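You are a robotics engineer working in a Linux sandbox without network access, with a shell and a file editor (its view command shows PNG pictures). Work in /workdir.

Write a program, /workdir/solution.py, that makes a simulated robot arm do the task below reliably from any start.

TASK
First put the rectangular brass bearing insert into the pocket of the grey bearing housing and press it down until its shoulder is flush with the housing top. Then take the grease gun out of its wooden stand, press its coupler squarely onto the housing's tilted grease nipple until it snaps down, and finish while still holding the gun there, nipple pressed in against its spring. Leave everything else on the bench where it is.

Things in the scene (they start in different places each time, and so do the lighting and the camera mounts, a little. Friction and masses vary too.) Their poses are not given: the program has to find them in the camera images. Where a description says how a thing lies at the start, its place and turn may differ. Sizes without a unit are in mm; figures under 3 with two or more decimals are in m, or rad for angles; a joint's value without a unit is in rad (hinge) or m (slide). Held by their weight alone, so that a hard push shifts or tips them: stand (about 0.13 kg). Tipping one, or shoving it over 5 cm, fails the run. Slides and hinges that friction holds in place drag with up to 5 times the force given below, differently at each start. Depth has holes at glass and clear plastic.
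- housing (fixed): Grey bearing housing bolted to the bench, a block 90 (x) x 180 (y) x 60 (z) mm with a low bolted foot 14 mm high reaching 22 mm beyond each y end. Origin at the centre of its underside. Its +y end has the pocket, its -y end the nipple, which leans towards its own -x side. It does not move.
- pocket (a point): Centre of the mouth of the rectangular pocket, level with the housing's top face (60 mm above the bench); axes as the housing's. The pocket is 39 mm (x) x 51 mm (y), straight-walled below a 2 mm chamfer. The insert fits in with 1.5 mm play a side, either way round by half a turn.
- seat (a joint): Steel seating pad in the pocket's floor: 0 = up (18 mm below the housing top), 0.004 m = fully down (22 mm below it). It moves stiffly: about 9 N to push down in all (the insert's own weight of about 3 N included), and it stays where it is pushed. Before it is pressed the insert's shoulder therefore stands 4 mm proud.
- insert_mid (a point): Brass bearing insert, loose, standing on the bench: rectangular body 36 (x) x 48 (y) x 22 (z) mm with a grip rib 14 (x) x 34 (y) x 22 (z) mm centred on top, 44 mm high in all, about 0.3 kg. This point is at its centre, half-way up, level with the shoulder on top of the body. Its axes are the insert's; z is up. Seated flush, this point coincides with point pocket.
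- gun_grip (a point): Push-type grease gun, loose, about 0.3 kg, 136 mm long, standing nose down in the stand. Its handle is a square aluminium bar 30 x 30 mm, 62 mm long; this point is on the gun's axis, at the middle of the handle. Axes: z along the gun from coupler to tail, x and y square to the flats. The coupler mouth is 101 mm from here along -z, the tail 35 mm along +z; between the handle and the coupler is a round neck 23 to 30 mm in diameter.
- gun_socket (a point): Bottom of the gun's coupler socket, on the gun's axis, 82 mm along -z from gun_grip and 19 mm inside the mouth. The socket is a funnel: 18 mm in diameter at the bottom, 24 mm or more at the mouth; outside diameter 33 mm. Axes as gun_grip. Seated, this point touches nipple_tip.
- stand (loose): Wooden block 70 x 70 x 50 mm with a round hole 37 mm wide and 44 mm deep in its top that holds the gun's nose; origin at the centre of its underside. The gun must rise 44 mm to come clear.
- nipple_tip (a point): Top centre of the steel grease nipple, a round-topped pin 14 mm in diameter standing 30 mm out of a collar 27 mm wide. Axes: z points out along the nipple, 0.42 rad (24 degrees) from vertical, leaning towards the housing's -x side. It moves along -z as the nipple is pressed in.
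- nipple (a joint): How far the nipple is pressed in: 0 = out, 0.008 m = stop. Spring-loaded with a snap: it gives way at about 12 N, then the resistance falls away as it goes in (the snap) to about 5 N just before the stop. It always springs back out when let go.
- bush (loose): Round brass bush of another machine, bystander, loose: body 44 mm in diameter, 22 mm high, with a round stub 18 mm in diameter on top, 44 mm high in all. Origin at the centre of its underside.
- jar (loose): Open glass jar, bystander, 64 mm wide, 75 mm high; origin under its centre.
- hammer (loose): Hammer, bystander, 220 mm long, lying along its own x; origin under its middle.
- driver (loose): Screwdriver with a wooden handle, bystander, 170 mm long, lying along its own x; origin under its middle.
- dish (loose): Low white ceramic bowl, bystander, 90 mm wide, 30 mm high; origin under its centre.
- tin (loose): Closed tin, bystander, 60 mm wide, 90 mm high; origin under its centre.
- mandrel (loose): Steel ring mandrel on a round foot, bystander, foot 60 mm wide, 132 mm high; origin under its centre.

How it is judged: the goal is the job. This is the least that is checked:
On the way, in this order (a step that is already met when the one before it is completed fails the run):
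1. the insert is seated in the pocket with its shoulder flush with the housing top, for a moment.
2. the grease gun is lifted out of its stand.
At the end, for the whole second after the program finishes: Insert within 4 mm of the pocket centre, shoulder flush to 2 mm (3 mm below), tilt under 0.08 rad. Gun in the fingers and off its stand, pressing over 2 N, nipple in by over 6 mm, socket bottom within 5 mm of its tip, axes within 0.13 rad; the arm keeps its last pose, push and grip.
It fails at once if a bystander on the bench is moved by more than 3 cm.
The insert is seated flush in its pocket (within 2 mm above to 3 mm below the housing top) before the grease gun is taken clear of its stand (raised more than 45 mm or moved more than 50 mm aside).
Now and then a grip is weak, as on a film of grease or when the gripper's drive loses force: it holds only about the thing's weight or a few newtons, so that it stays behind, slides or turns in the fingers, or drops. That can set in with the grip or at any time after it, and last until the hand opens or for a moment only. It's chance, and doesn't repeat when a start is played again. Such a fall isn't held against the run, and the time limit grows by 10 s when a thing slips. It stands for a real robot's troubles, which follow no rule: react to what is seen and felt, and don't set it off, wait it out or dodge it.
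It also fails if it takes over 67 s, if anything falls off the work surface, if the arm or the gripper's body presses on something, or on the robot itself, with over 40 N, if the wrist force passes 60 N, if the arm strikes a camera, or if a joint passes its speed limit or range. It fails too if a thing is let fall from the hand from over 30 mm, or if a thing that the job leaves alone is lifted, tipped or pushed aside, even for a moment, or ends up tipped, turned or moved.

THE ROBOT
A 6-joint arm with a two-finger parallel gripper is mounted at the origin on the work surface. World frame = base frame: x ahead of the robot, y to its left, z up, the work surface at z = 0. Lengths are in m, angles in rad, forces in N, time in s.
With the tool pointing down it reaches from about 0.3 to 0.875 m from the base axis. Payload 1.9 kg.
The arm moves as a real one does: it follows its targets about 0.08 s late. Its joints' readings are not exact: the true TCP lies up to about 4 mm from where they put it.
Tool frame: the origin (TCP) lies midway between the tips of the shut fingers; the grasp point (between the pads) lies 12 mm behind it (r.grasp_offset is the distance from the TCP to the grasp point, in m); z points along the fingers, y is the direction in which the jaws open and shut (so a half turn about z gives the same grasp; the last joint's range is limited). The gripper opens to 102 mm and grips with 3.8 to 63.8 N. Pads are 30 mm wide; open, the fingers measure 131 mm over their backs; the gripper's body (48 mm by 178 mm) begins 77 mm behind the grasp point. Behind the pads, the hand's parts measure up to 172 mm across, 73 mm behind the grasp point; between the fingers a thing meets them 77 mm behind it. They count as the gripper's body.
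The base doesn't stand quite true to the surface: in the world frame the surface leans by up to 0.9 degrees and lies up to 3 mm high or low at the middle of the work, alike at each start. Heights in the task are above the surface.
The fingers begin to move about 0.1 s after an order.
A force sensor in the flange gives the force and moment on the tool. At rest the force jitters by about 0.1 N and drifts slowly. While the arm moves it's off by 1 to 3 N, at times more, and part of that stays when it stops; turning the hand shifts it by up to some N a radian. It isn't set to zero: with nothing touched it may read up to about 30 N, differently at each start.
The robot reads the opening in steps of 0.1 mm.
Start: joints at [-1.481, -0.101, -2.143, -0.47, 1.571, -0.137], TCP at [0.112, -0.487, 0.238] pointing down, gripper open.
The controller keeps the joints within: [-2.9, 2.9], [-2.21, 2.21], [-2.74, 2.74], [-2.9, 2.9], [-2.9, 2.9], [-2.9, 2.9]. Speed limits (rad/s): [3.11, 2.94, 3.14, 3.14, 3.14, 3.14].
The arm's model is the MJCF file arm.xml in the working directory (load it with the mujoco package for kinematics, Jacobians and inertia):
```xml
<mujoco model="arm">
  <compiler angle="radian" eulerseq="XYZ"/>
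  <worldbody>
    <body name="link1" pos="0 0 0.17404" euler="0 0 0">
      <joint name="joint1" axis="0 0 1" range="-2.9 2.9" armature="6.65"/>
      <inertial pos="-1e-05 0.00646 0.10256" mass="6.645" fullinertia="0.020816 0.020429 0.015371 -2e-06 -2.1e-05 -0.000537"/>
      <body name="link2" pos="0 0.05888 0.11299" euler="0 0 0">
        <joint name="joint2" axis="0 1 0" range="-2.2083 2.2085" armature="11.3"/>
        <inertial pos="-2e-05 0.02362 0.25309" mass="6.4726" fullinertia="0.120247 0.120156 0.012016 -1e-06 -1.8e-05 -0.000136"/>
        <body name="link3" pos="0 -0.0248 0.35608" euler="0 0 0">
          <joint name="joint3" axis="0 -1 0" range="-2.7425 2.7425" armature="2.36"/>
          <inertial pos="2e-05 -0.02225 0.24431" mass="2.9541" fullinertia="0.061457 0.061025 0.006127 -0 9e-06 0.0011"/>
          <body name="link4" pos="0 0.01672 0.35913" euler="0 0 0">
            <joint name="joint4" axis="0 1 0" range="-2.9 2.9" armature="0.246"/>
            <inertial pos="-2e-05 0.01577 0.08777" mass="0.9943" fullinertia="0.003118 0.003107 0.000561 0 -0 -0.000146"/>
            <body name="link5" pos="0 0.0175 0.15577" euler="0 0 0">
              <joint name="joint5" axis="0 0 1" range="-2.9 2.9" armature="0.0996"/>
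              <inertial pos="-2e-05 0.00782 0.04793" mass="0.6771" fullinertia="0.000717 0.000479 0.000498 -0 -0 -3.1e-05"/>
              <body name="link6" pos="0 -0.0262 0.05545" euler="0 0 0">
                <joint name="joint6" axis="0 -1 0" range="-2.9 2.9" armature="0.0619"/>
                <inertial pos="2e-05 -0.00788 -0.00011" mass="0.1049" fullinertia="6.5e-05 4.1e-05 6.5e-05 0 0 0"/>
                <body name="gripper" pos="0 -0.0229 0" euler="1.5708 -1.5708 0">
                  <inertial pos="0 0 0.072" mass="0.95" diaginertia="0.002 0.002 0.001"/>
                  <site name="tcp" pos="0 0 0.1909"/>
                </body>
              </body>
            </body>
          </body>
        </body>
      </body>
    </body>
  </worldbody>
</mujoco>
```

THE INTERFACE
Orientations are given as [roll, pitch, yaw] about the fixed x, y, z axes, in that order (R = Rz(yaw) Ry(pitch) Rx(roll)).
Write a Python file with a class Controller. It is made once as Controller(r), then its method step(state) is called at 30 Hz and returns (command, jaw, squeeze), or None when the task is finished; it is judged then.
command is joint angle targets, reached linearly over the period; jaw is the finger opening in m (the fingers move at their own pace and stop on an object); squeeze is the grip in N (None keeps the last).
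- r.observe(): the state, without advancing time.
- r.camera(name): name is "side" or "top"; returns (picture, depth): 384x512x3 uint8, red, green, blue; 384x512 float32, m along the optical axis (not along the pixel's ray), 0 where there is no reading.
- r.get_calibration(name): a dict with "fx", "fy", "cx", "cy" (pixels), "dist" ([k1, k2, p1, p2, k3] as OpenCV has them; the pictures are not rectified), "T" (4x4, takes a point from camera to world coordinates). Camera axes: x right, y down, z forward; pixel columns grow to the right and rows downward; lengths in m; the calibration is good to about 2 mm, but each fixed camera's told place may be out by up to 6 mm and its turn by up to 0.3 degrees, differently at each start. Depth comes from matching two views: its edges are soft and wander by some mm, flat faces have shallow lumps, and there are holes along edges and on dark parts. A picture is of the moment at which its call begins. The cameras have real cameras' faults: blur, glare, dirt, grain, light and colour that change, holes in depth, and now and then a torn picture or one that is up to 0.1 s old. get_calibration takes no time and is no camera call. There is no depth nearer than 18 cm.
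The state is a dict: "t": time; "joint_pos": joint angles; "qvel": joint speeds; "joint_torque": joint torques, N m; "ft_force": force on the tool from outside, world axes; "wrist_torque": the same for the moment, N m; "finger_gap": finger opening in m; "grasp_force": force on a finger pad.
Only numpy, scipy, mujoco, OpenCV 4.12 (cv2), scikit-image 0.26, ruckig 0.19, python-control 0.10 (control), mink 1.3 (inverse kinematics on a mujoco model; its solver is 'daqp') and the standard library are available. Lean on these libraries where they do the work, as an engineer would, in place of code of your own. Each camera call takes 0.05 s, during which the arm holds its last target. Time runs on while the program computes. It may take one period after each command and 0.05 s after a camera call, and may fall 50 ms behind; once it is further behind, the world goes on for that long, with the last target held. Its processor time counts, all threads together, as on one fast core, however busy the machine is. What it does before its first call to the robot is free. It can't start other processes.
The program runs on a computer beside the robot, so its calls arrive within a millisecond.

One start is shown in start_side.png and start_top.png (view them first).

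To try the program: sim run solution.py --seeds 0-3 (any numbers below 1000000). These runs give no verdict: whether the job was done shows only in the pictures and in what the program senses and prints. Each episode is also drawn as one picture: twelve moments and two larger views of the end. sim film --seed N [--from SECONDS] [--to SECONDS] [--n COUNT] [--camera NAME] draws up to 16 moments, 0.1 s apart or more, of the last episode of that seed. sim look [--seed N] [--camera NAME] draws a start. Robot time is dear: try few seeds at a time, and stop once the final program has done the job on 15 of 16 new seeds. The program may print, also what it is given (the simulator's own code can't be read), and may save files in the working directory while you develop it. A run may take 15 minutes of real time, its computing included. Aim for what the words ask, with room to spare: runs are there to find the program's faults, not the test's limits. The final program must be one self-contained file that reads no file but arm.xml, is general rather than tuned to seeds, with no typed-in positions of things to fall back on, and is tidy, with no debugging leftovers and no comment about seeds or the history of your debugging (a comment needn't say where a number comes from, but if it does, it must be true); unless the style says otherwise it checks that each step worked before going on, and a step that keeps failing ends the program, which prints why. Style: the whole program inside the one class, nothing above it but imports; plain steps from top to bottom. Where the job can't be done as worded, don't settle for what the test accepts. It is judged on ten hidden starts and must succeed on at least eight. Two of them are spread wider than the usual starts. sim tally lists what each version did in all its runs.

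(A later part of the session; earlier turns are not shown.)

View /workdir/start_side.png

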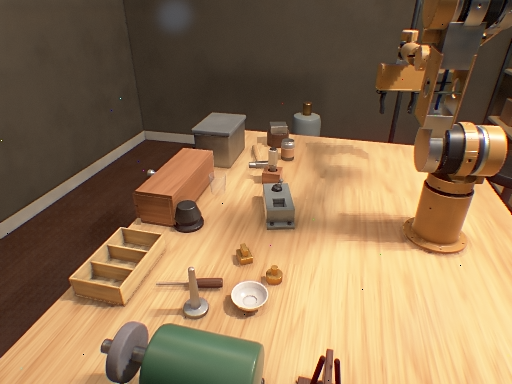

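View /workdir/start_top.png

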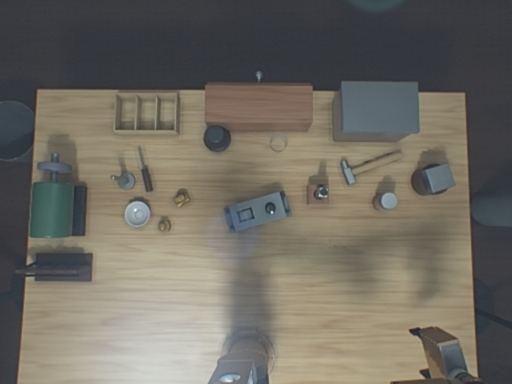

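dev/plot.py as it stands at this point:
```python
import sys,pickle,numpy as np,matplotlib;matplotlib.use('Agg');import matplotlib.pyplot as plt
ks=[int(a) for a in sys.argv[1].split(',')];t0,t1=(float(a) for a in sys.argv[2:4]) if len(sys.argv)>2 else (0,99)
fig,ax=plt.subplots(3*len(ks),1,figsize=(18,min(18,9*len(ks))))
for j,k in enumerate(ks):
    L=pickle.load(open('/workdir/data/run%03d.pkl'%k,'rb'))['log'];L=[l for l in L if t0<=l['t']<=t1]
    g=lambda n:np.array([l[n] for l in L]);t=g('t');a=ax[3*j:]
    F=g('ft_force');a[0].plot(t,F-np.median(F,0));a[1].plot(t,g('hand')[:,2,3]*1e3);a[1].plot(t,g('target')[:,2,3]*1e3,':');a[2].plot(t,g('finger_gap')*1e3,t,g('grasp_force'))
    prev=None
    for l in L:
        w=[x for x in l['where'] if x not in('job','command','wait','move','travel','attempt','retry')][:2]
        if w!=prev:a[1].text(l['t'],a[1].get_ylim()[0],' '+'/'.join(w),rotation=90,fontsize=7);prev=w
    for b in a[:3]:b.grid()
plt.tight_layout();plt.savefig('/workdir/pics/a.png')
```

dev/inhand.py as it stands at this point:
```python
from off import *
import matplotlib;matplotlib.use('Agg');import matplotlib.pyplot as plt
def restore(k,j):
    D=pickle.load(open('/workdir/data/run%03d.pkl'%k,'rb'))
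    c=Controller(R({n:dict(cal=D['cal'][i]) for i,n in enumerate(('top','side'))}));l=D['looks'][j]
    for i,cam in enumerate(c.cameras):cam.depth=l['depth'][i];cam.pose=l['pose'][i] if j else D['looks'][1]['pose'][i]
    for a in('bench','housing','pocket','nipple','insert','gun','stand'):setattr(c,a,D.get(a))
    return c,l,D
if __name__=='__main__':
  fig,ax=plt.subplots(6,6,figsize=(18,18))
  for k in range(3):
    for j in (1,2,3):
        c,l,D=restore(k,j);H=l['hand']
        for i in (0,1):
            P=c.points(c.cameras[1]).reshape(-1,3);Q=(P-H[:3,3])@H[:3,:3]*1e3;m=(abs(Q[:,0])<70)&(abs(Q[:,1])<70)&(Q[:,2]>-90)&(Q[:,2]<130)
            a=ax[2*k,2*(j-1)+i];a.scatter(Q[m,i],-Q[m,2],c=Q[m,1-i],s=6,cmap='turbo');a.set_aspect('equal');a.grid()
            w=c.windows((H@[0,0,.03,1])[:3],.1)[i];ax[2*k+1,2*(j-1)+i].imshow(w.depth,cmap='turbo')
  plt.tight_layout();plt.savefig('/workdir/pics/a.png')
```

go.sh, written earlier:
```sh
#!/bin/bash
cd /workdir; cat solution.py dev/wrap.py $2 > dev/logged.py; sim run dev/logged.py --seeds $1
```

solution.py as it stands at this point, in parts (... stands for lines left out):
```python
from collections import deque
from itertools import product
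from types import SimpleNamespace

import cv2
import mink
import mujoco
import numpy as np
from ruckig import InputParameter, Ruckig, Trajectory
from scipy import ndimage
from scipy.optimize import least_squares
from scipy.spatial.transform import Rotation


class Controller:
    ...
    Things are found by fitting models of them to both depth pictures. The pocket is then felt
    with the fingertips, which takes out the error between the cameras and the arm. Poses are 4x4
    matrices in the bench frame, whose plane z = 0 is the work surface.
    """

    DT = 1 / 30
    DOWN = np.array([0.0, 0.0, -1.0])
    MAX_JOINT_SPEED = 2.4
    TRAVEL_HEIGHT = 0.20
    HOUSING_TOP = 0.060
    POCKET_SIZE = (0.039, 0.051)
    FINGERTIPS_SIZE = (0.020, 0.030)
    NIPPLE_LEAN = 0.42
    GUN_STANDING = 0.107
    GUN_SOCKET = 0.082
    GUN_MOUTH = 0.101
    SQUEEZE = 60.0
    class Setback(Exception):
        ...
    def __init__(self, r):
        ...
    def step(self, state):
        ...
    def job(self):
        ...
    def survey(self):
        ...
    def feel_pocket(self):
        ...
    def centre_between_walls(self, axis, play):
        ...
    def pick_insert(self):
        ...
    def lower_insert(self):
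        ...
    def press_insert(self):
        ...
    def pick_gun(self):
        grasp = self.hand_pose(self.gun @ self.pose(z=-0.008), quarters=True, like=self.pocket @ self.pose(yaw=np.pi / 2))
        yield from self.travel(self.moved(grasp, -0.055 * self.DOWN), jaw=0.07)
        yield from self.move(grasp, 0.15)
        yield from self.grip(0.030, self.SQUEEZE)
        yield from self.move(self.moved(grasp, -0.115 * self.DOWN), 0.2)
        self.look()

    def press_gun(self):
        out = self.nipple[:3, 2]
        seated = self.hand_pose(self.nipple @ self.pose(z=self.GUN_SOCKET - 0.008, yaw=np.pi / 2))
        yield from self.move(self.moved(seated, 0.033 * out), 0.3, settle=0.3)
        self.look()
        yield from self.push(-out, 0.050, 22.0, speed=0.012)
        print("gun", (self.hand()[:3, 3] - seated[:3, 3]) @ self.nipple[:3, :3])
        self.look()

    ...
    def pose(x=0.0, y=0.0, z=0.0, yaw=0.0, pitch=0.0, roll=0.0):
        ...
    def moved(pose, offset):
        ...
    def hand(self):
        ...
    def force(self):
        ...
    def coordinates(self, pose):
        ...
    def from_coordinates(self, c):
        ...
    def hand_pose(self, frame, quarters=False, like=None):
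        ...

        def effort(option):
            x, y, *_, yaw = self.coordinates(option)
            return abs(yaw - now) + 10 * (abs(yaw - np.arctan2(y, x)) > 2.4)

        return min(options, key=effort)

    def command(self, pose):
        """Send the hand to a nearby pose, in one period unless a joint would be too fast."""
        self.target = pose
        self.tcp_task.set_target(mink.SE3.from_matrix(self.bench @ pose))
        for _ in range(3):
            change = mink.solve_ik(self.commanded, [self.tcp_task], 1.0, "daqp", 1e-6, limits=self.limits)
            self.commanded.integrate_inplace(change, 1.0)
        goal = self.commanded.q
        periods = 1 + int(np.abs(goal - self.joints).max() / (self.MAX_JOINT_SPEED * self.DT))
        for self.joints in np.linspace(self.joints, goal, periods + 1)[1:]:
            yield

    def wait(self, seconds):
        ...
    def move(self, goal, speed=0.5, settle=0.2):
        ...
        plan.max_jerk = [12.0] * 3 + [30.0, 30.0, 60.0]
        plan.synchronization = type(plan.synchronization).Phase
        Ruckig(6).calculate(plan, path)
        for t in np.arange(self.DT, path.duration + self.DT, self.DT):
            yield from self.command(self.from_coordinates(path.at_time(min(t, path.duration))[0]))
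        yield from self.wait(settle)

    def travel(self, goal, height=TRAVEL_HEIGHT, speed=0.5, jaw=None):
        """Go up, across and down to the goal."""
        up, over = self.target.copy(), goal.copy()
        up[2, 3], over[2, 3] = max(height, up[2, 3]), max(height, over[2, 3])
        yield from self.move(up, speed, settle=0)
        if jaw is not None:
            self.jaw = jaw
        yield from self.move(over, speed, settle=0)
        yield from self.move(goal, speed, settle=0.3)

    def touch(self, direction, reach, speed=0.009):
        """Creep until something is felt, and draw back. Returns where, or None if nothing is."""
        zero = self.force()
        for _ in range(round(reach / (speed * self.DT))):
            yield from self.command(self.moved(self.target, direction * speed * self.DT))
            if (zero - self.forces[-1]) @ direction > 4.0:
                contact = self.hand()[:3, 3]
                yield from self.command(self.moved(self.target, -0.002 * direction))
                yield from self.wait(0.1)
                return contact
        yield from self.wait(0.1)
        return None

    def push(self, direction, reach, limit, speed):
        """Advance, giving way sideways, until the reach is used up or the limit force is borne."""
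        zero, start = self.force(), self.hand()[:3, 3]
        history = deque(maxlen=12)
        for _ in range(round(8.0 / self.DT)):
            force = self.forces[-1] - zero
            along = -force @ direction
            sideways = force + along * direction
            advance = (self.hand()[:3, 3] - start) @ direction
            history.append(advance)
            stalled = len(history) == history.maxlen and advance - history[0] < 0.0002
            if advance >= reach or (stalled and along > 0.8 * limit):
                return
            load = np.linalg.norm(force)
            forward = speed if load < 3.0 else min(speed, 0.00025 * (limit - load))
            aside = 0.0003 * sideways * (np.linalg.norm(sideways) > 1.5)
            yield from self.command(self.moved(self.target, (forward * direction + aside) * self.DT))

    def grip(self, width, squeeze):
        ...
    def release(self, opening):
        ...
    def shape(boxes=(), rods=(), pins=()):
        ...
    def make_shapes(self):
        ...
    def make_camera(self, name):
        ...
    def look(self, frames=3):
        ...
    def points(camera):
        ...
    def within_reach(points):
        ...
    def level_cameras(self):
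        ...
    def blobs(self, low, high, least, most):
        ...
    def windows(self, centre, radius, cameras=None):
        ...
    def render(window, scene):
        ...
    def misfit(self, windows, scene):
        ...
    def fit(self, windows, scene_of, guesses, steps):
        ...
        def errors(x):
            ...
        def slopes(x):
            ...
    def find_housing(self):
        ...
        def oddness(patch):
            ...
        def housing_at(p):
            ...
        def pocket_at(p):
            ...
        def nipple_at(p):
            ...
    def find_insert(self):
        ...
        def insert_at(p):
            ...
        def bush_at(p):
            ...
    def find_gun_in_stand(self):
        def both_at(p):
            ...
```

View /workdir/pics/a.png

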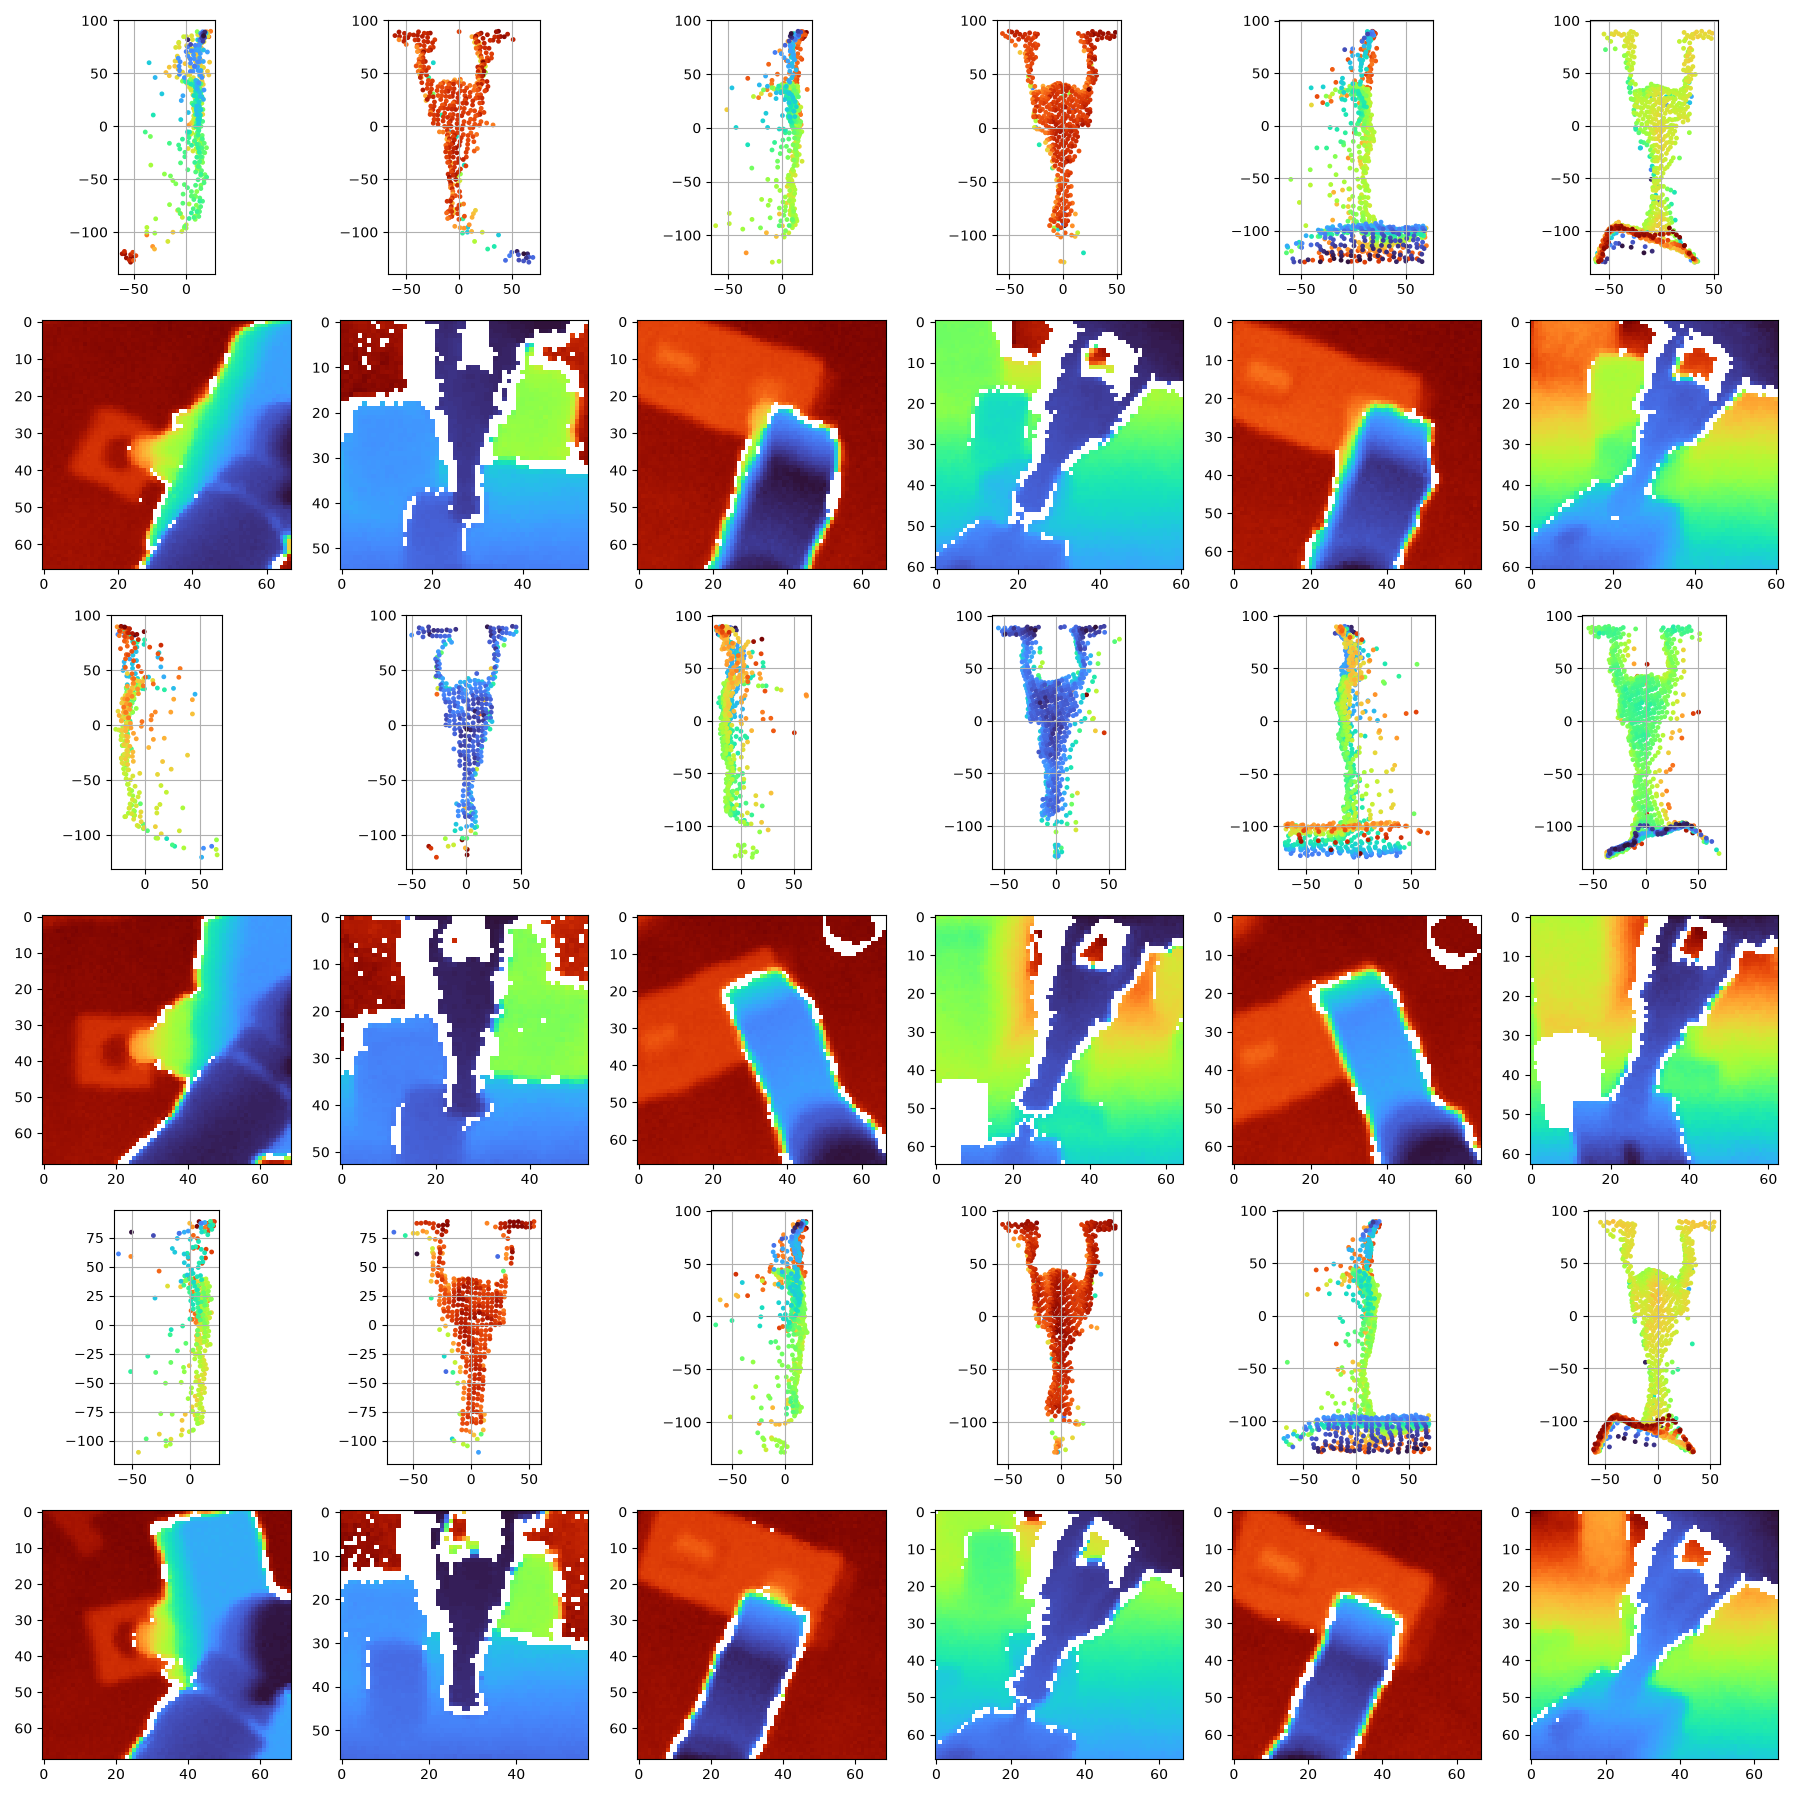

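```bash
cd /workdir; python - <<'E'
s=open('solution.py').read()
a=s.index('    def command(self, pose):');b=s.index('    def travel(')
s=s[:a]+'''    def solve_joints(self, pose):
        """Joint angles for a pose near the one last solved for."""
        self.tcp_task.set_target(mink.SE3.from_matrix(self.bench @ pose))
        for _ in range(2):
            change = mink.solve_ik(self.commanded, [self.tcp_task], 1.0, "daqp", 1e-6, limits=self.limits)
            self.commanded.integrate_inplace(change, 1.0)
        return self.commanded.q

    def nudge(self, offset):
        """Shift the hand's target a little, for one period."""
        self.target = self.moved(self.target, offset)
        self.joints = self.solve_joints(self.target)
        yield

    def wait(self, seconds):
        for _ in range(round(seconds / self.DT)):
            yield

    def move(self, goal, speed=0.6, settle=0.1):
        """Move the hand along a straight line, leading the joints by their lag and inertia."""
        plan, path = InputParameter(6), Trajectory(6)
        plan.current_position = self.coordinates(self.target)
        plan.target_position = self.coordinates(goal)
        plan.max_velocity = [speed] * 3 + [1.0, 1.0, 2.0]
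        plan.max_acceleration = [1.5] * 3 + [4.0, 4.0, 8.0]
        plan.max_jerk = [12.0] * 3 + [30.0, 30.0, 60.0]
        plan.synchronization = Synchronization.Phase
        Ruckig(6).calculate(plan, path)

        t, pace = 0.0, 1.0
        recent = deque([self.commanded.q] * 2, maxlen=3)
        while t < path.duration + 2 * self.DT:
            t += pace * self.DT
            self.target = self.from_coordinates(path.at_time(min(t, path.duration))[0])
            recent.append(self.solve_joints(self.target))
            velocity = (recent[2] - recent[0]) / (2 * self.DT)
            acceleration = (recent[2] - 2 * recent[1] + recent[0]) / self.DT ** 2
            self.joints = recent[1] + self.SERVO_LAG * velocity + self.SERVO_INERTIA * acceleration
            fastest = np.abs(recent[2] - recent[1]).max() / self.DT
            pace = min(1.0, pace * np.clip(self.MAX_JOINT_SPEED / max(fastest, 0.1), 0.9, 1.05))
            yield
        self.joints = self.commanded.q
        yield from self.wait(settle)

'''+s[b:]
s=s.replace("from ruckig import InputParameter, Ruckig, Trajectory","from ruckig import InputParameter, Ruckig, Synchronization, Trajectory")
s=s.replace("    MAX_JOINT_SPEED = 2.4\n","    MAX_JOINT_SPEED = 2.2\n    SERVO_LAG = 0.075\n    SERVO_INERTIA = np.array([0.0041, 0.0043, 0.0028, 0.0014, 0.0014, 0.0014])\n")
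s=s.replace("self.command(self.moved(self.target, direction * speed * self.DT))","self.nudge(direction * speed * self.DT)")
s=s.replace("self.command(self.moved(self.target, -0.002 * direction))","self.nudge(-0.002 * direction)")
s=s.replace("self.command(self.moved(self.target, (forward * direction + aside) * self.DT))","self.nudge((forward * direction + aside) * self.DT)")
s=s.replace("yield from self.move(goal, speed, settle=0.3)","yield from self.move(goal, speed)").replace("height=TRAVEL_HEIGHT, speed=0.5","height=TRAVEL_HEIGHT, speed=0.6")
s=s.replace("""        yield from self.grip(0.030, self.SQUEEZE)
        yield from self.move(self.moved(grasp, -0.115 * self.DOWN), 0.2)
""","""        yield from self.grip_flats(grasp)
        yield from self.move(self.moved(self.target, -0.115 * self.DOWN), 0.2)
""")
s=s.replace("""    def press_gun(self):""","""    def grip_flats(self, grasp):
        \"\"\"Grip the square handle; a gap wider than its side tells how far to turn and grip again.\"\"\"
        turns = np.radians(np.arange(-45.0, 45.0, 0.5))
        doubt, turn = np.zeros(len(turns)), 0.0
        for _ in range(4):
            yield from self.grip(0.030, self.SQUEEZE)
            gap = self.state["finger_gap"]
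            if abs(gap - 0.030) < 0.0015:
                return
            doubt += (0.030 * (np.abs(np.cos(turns - turn)) + np.abs(np.sin(turns - turn))) - gap) ** 2
            turn = turns[np.argmin(doubt)]
            yield from self.release(0.055)
            yield from self.move(grasp @ self.pose(yaw=turn), settle=0)
        raise self.Setback("the gun's handle was not gripped on its flats")

    def press_gun(self):""")
open('solution.py','w').write(s)
E
time dev/go.sh 3-10
```

```text
seed 3: ran (40.22 s, 0.35 s of it while the program computed)
  peaks (forces smoothed over 0.04 s; joint_speed as a share of its limit): {'wrist_N': 25.62, 'joint_speed': 0.69}
  printed:
    grip 0.034093 14.99812737107277
    grip 0.013802 59.99293327331543
    lowered 0.06707376846274009
    pressed 0.06014752175660495
    grip 0.030385 59.00570688536391
    gun [ 0.0006875   0.000224   -0.00799387]
    Done: the insert is flush and the gun is held on the nipple.
    log 5
seed 4: ran (41.05 s, 0.42 s of it while the program computed)
  peaks (forces smoothed over 0.04 s; joint_speed as a share of its limit): {'wrist_N': 29.45, 'joint_speed': 0.73}
  printed:
    grip 0.034505 14.999672847334296
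    grip 0.013699 59.993478655815125
    lowered 0.06866742737297504
    pressed 0.06029786409486685
    grip 0.029869999999999997 59.609450697898865
    gun [ 0.00012043  0.00022201 -0.01042647]
    Done: the insert is flush and the gun is held on the nipple.
    log 3
seed 5: ran (41.38 s, 0.45 s of it while the program computed)
  peaks (forces smoothed over 0.04 s; joint_speed as a share of its limit): {'wrist_N': 29.08, 'joint_speed': 0.74}
  printed:
    grip 0.033887 14.999223947525024
    grip 0.013699 59.90852952003479
    lowered 0.06954396176737504
    pressed 0.06009177834910354
    grip 0.034608 59.98900710583257
    grip 0.037183 59.98392373489878
    grip 0.030487999999999998 58.80116019878187
    gun [-0.00034871 -0.00094583 -0.01095067]
    Done: the insert is flush and the gun is held on the nipple.
    log 6
seed 6: ran (40.06 s, 0.42 s of it while the program computed)
  peaks (forces smoothed over 0.04 s; joint_speed as a share of its limit): {'wrist_N': 40.06, 'joint_speed': 0.72}
  printed:
    grip 0.033887 15.00131830573082
    grip 0.013699 59.979801177978516
    lowered 0.06819409397091306
    pressed 0.06025308692739279
    grip 0.036153 59.915622368953336
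    grip 0.031003 58.23138655378898
    gun [ 0.02174409 -0.00507672  0.01070716]
    Done: the insert is flush and the gun is held on the nipple.
    log 4
seed 7: ran (43.57 s, 0.43 s of it while the program computed)
  peaks (forces smoothed over 0.04 s; joint_speed as a share of its limit): {'wrist_N': 27.91, 'joint_speed': 0.72}
  printed:
    grip 0.033887 14.99866247177124
    grip 0.013802 59.96148347854614
    lowered 0.06758440944022409
    pressed 0.06011209498539957
    grip 0.032033 57.091257279616485
    grip 0.032341999999999996 56.8387485375024
    grip 0.029767 59.73893165588379
    gun [ 0.00028432  0.00018107 -0.01080829]
    Done: the insert is flush and the gun is held on the nipple.
    log 7
seed 8: ran (43.16 s, 0.36 s of it while the program computed)
  peaks (forces smoothed over 0.04 s; joint_speed as a share of its limit): {'wrist_N': 28.81, 'joint_speed': 0.65}
  printed:
    grip 0.033887 15.00138133764267
    grip 0.013699 59.85171854496002
    lowered 0.06820905168994362
    pressed 0.0601429031918133
    grip 0.032857 56.39924199173038
    grip 0.034608 59.724463016200104
    grip 0.030487999999999998 58.835435497094295
    gun [ 0.0001122  -0.00030939 -0.00897642]
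    Done: the insert is flush and the gun is held on the nipple.
    log 9
seed 9: ran (41.71 s, 0.47 s of it while the program computed)
  peaks (forces smoothed over 0.04 s; joint_speed as a share of its limit): {'wrist_N': 40.59, 'joint_speed': 0.73}
  printed:
    grip 0.034093 15.00032588839531
    grip 0.013699 59.88719344139099
    lowered 0.069073105439049
    pressed 0.060104784739364654
    grip 0.036462 59.28569394259057
    grip 0.039449 59.999648215671186
    grip 0.030796999999999998 58.44691007574511
    gun [ 0.00092732  0.00126021 -0.00865141]
    Done: the insert is flush and the gun is held on the nipple.
    log 8
seed 10: ran (40.06 s, 0.46 s of it while the program computed)
  peaks (forces smoothed over 0.04 s; joint_speed as a share of its limit): {'wrist_N': 23.31, 'joint_speed': 0.76}
  printed:
    grip 0.034093 15.000270903110504
    grip 0.013699 59.8644894361496
    lowered 0.06894055613766317
    pressed 0.06022528910379936
    grip 0.032033 60.01695979583502
    grip 0.030385 58.94585374469898
    gun [ 1.13157560e-03 -8.51172251e-05 -7.41385899e-03]
    Done: the insert is flush and the gun is held on the nipple.
    log 10
seed 3 drawn, picture: /workdir/pics/film_24_3.png
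seed 4 drawn, picture: /workdir/pics/film_24_4.png
seed 5 drawn, picture: /workdir/pics/film_24_5.png
seed 6 drawn, picture: /workdir/pics/film_24_6.png
seed 7 drawn, picture: /workdir/pics/film_24_7.png
seed 8 drawn, picture: /workdir/pics/film_24_8.png
seed 9 drawn, picture: /workdir/pics/film_24_9.png
seed 10 drawn, picture: /workdir/pics/film_24_10.png
8 run

real	2m19.926s
user	0m0.044s
sys	0m0.014s
```

```bash
cd /workdir; python dev/plot.py 4,8
```

View /workdir/pics/a.png

View /workdir/pics/film_24_6.png

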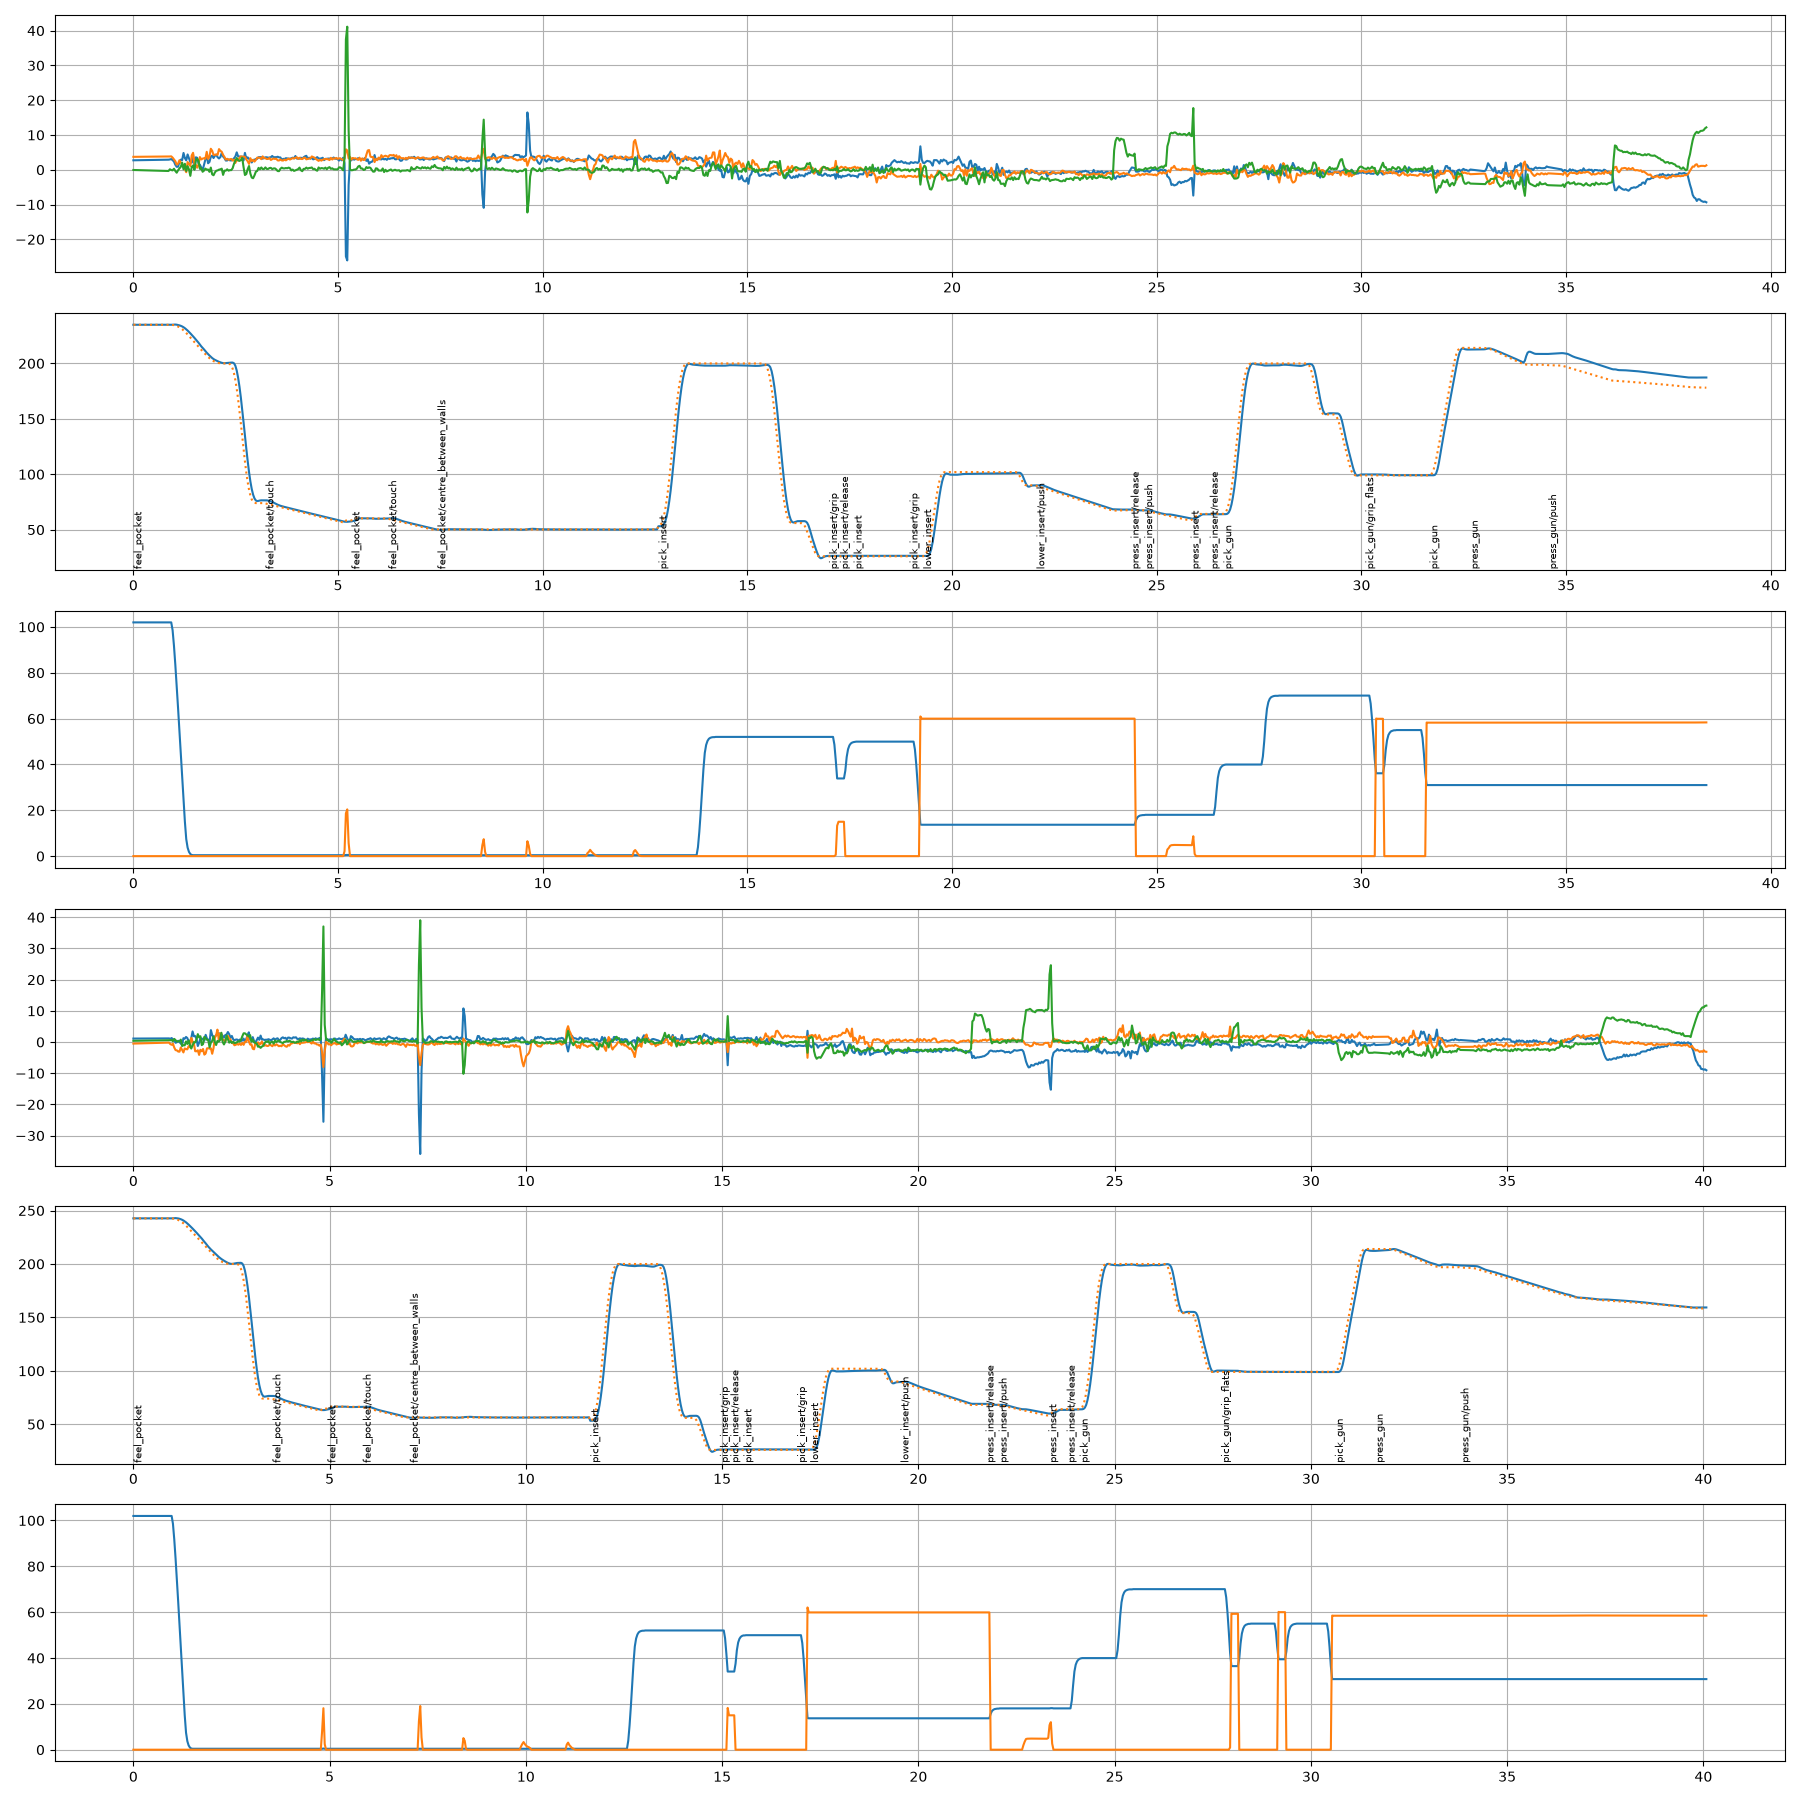

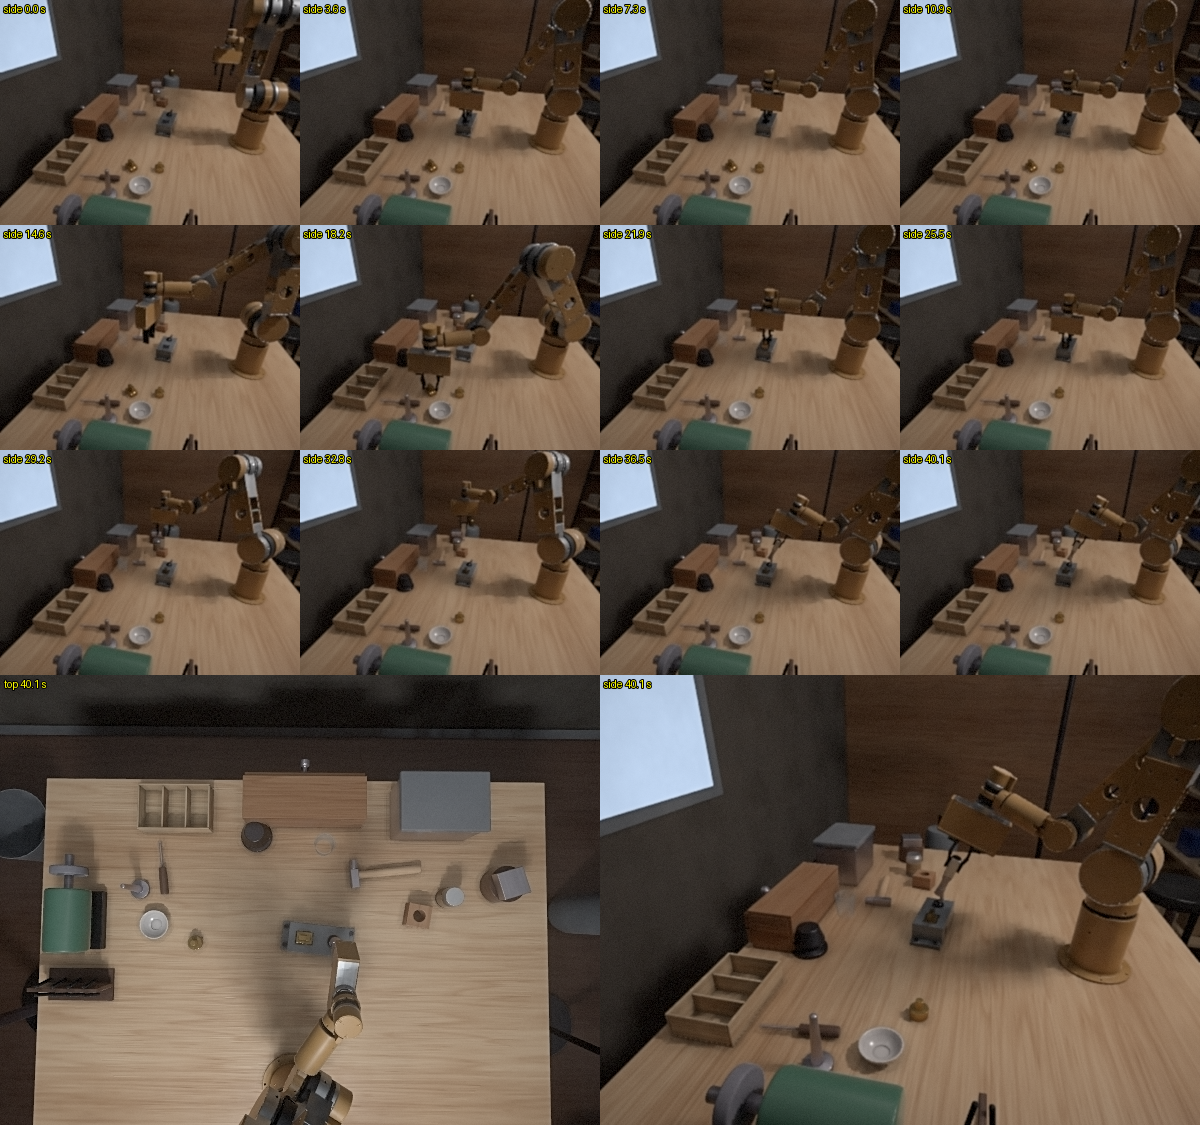

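```bash
cd /workdir; cat > dev/chk.py <<'E'
from inhand import *
from scipy.optimize import least_squares
np.set_printoptions(precision=2,suppress=True,linewidth=200)
def measure(c,H,lean0=0.,floor=.108):
    cam=c.cameras[1];P=c.points(cam).reshape(-1,3);P=P[np.linalg.norm(P-H[:3,3],axis=1)<.17];P=P[P[:,2]>floor]
    v=P-cam.pose[:3,3];P=P+.012*v/np.linalg.norm(v,axis=1)[:,None]
    Q=(P-H[:3,3])@H[:3,:3]+[0,0,.0115]
    Q=Q[(abs(Q[:,1])<.015)&(Q[:,2]>.018)][:,[0,2]]
    a0=np.median(np.arctan2(Q[:,0],Q[:,1]))
    f=lambda p:Q@[np.cos(p[0]),-np.sin(p[0])]-p[1]
    r=least_squares(lambda p:np.r_[f(p),np.full(20,p[1])],[a0,0],loss='cauchy',f_scale=.005,x_scale=[.1,.01])
    a,o=r.x;m=abs(f(r.x))<.012;L=np.percentile(Q[m]@[np.sin(a),np.cos(a)],97)
    return np.array([a*57.3,o*1e3,(o+L*np.sin(a))*1e3,L*1e3,m.sum()])
for k in range(11):
    c,l,D=restore(k,2);L=D['log'];q=np.array([x['joint_pos'] for x in L])
    g=[x for x in L if 'pick_gun' in x['where']];i=np.argmin([x['hand'][2,3] for x in g if x['grasp_force']>30]);gz=min(x['hand'][2,3] for x in g if x['grasp_force']>30)
    c0,l0,_=restore(k,0);P=c0.points(c0.cameras[0]);d=np.hypot(*(P[...,:2]-D['insert'][:2,3]).transpose(2,0,1))
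    c1,l1,_=restore(k,1)
    print(k,'nip r %.3f q3min %.2f'%(np.hypot(*D['nipple'][:2,3]),q[:,2].min()),'bench',D['bench'][:3,3]*1e3,'near insert h %.0f'%(np.nanmax(P[...,2][d<.1])*1e3),'expL %.1f'%((gz+.0115-.006)*1e3),measure(c,l['hand']),measure(c1,l1['hand'],floor=.1))
fig,ax=plt.subplots(figsize=(16,10));im=ax.imshow(P[40:330,...,2],vmin=0,vmax=.22,cmap='turbo');plt.colorbar(im);plt.tight_layout();plt.savefig('pics/a.png')
E
python dev/chk.py
```

View /workdir/pics/a.png

```text
0 nip r 0.497 q3min -2.70 bench [-8.35 -3.57 -1.45] near insert h 45 expL 105.7 [ -2.31   2.48  -1.93 109.63 136.  ] [ -0.78   0.84  -0.6  105.37  94.  ]
1 nip r 0.629 q3min -2.43 bench [ 2.61 -3.77  1.14] near insert h 46 expL 105.5 [  1.91  -2.28   1.24 105.66 167.  ] [  3.6   -5.81   0.98 108.21 100.  ]
2 nip r 0.467 q3min -2.72 bench [-1.92  1.4   1.6 ] near insert h 43 expL 105.9 [ -1.39   2.19  -0.49 110.36 167.  ] [ -3.02   0.11  -5.21 101.2  119.  ]
3 nip r 0.500 q3min -2.61 bench [-1.09  1.68  1.39] near insert h 44 expL 105.6 [ -1.33   1.67  -0.87 109.6  198.  ] [ -3.78   0.49  -6.1  100.01 101.  ]
4 nip r 0.440 q3min -2.72 bench [ 2.59 -1.13 -0.01] near insert h 46 expL 104.6 [ -5.07   8.82  -0.65 107.15 153.  ] [ -2.64   2.22  -2.56 103.77  94.  ]
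5 nip r 0.577 q3min -2.44 bench [-0.47  2.92  0.58] near insert h 46 expL 105.5 [  3.45  -3.95   2.58 108.39 148.  ] [  3.26  -1.84   4.34 108.62  93.  ]
6 nip r 0.508 q3min -2.65 bench [-0.22  2.41  0.44] near insert h 78 expL 104.5 [ -1.08   2.53   0.5  107.9  142.  ] [ -0.73   1.68   0.26 112.47 101.  ]
7 nip r 0.545 q3min -2.51 bench [-1.82  1.97 -0.5 ] near insert h 45 expL 104.4 [ -2.92   3.02  -2.46 107.46 193.  ] [ -1.17   0.79  -1.32 103.37  82.  ]
8 nip r 0.486 q3min -2.71 bench [-7.7  -2.93  1.05] near insert h 45 expL 104.3 [  2.3    1.49   5.76 106.15 180.  ] [  2.86   0.52   5.74 104.71  92.  ]
9 nip r 0.481 q3min -2.70 bench [1.44 5.46 1.42] near insert h 46 expL 104.4 [ -1.55   1.42  -1.42 105.09 163.  ] [-2.35  1.7  -2.41 99.93 98.  ]
10 nip r 0.562 q3min -2.49 bench [-1.14 -2.28  1.14] near insert h 45 expL 104.6 [ -0.12   1.26   1.02 106.39 141.  ] [ -2.34   0.97  -3.54 110.51 108.  ]
```

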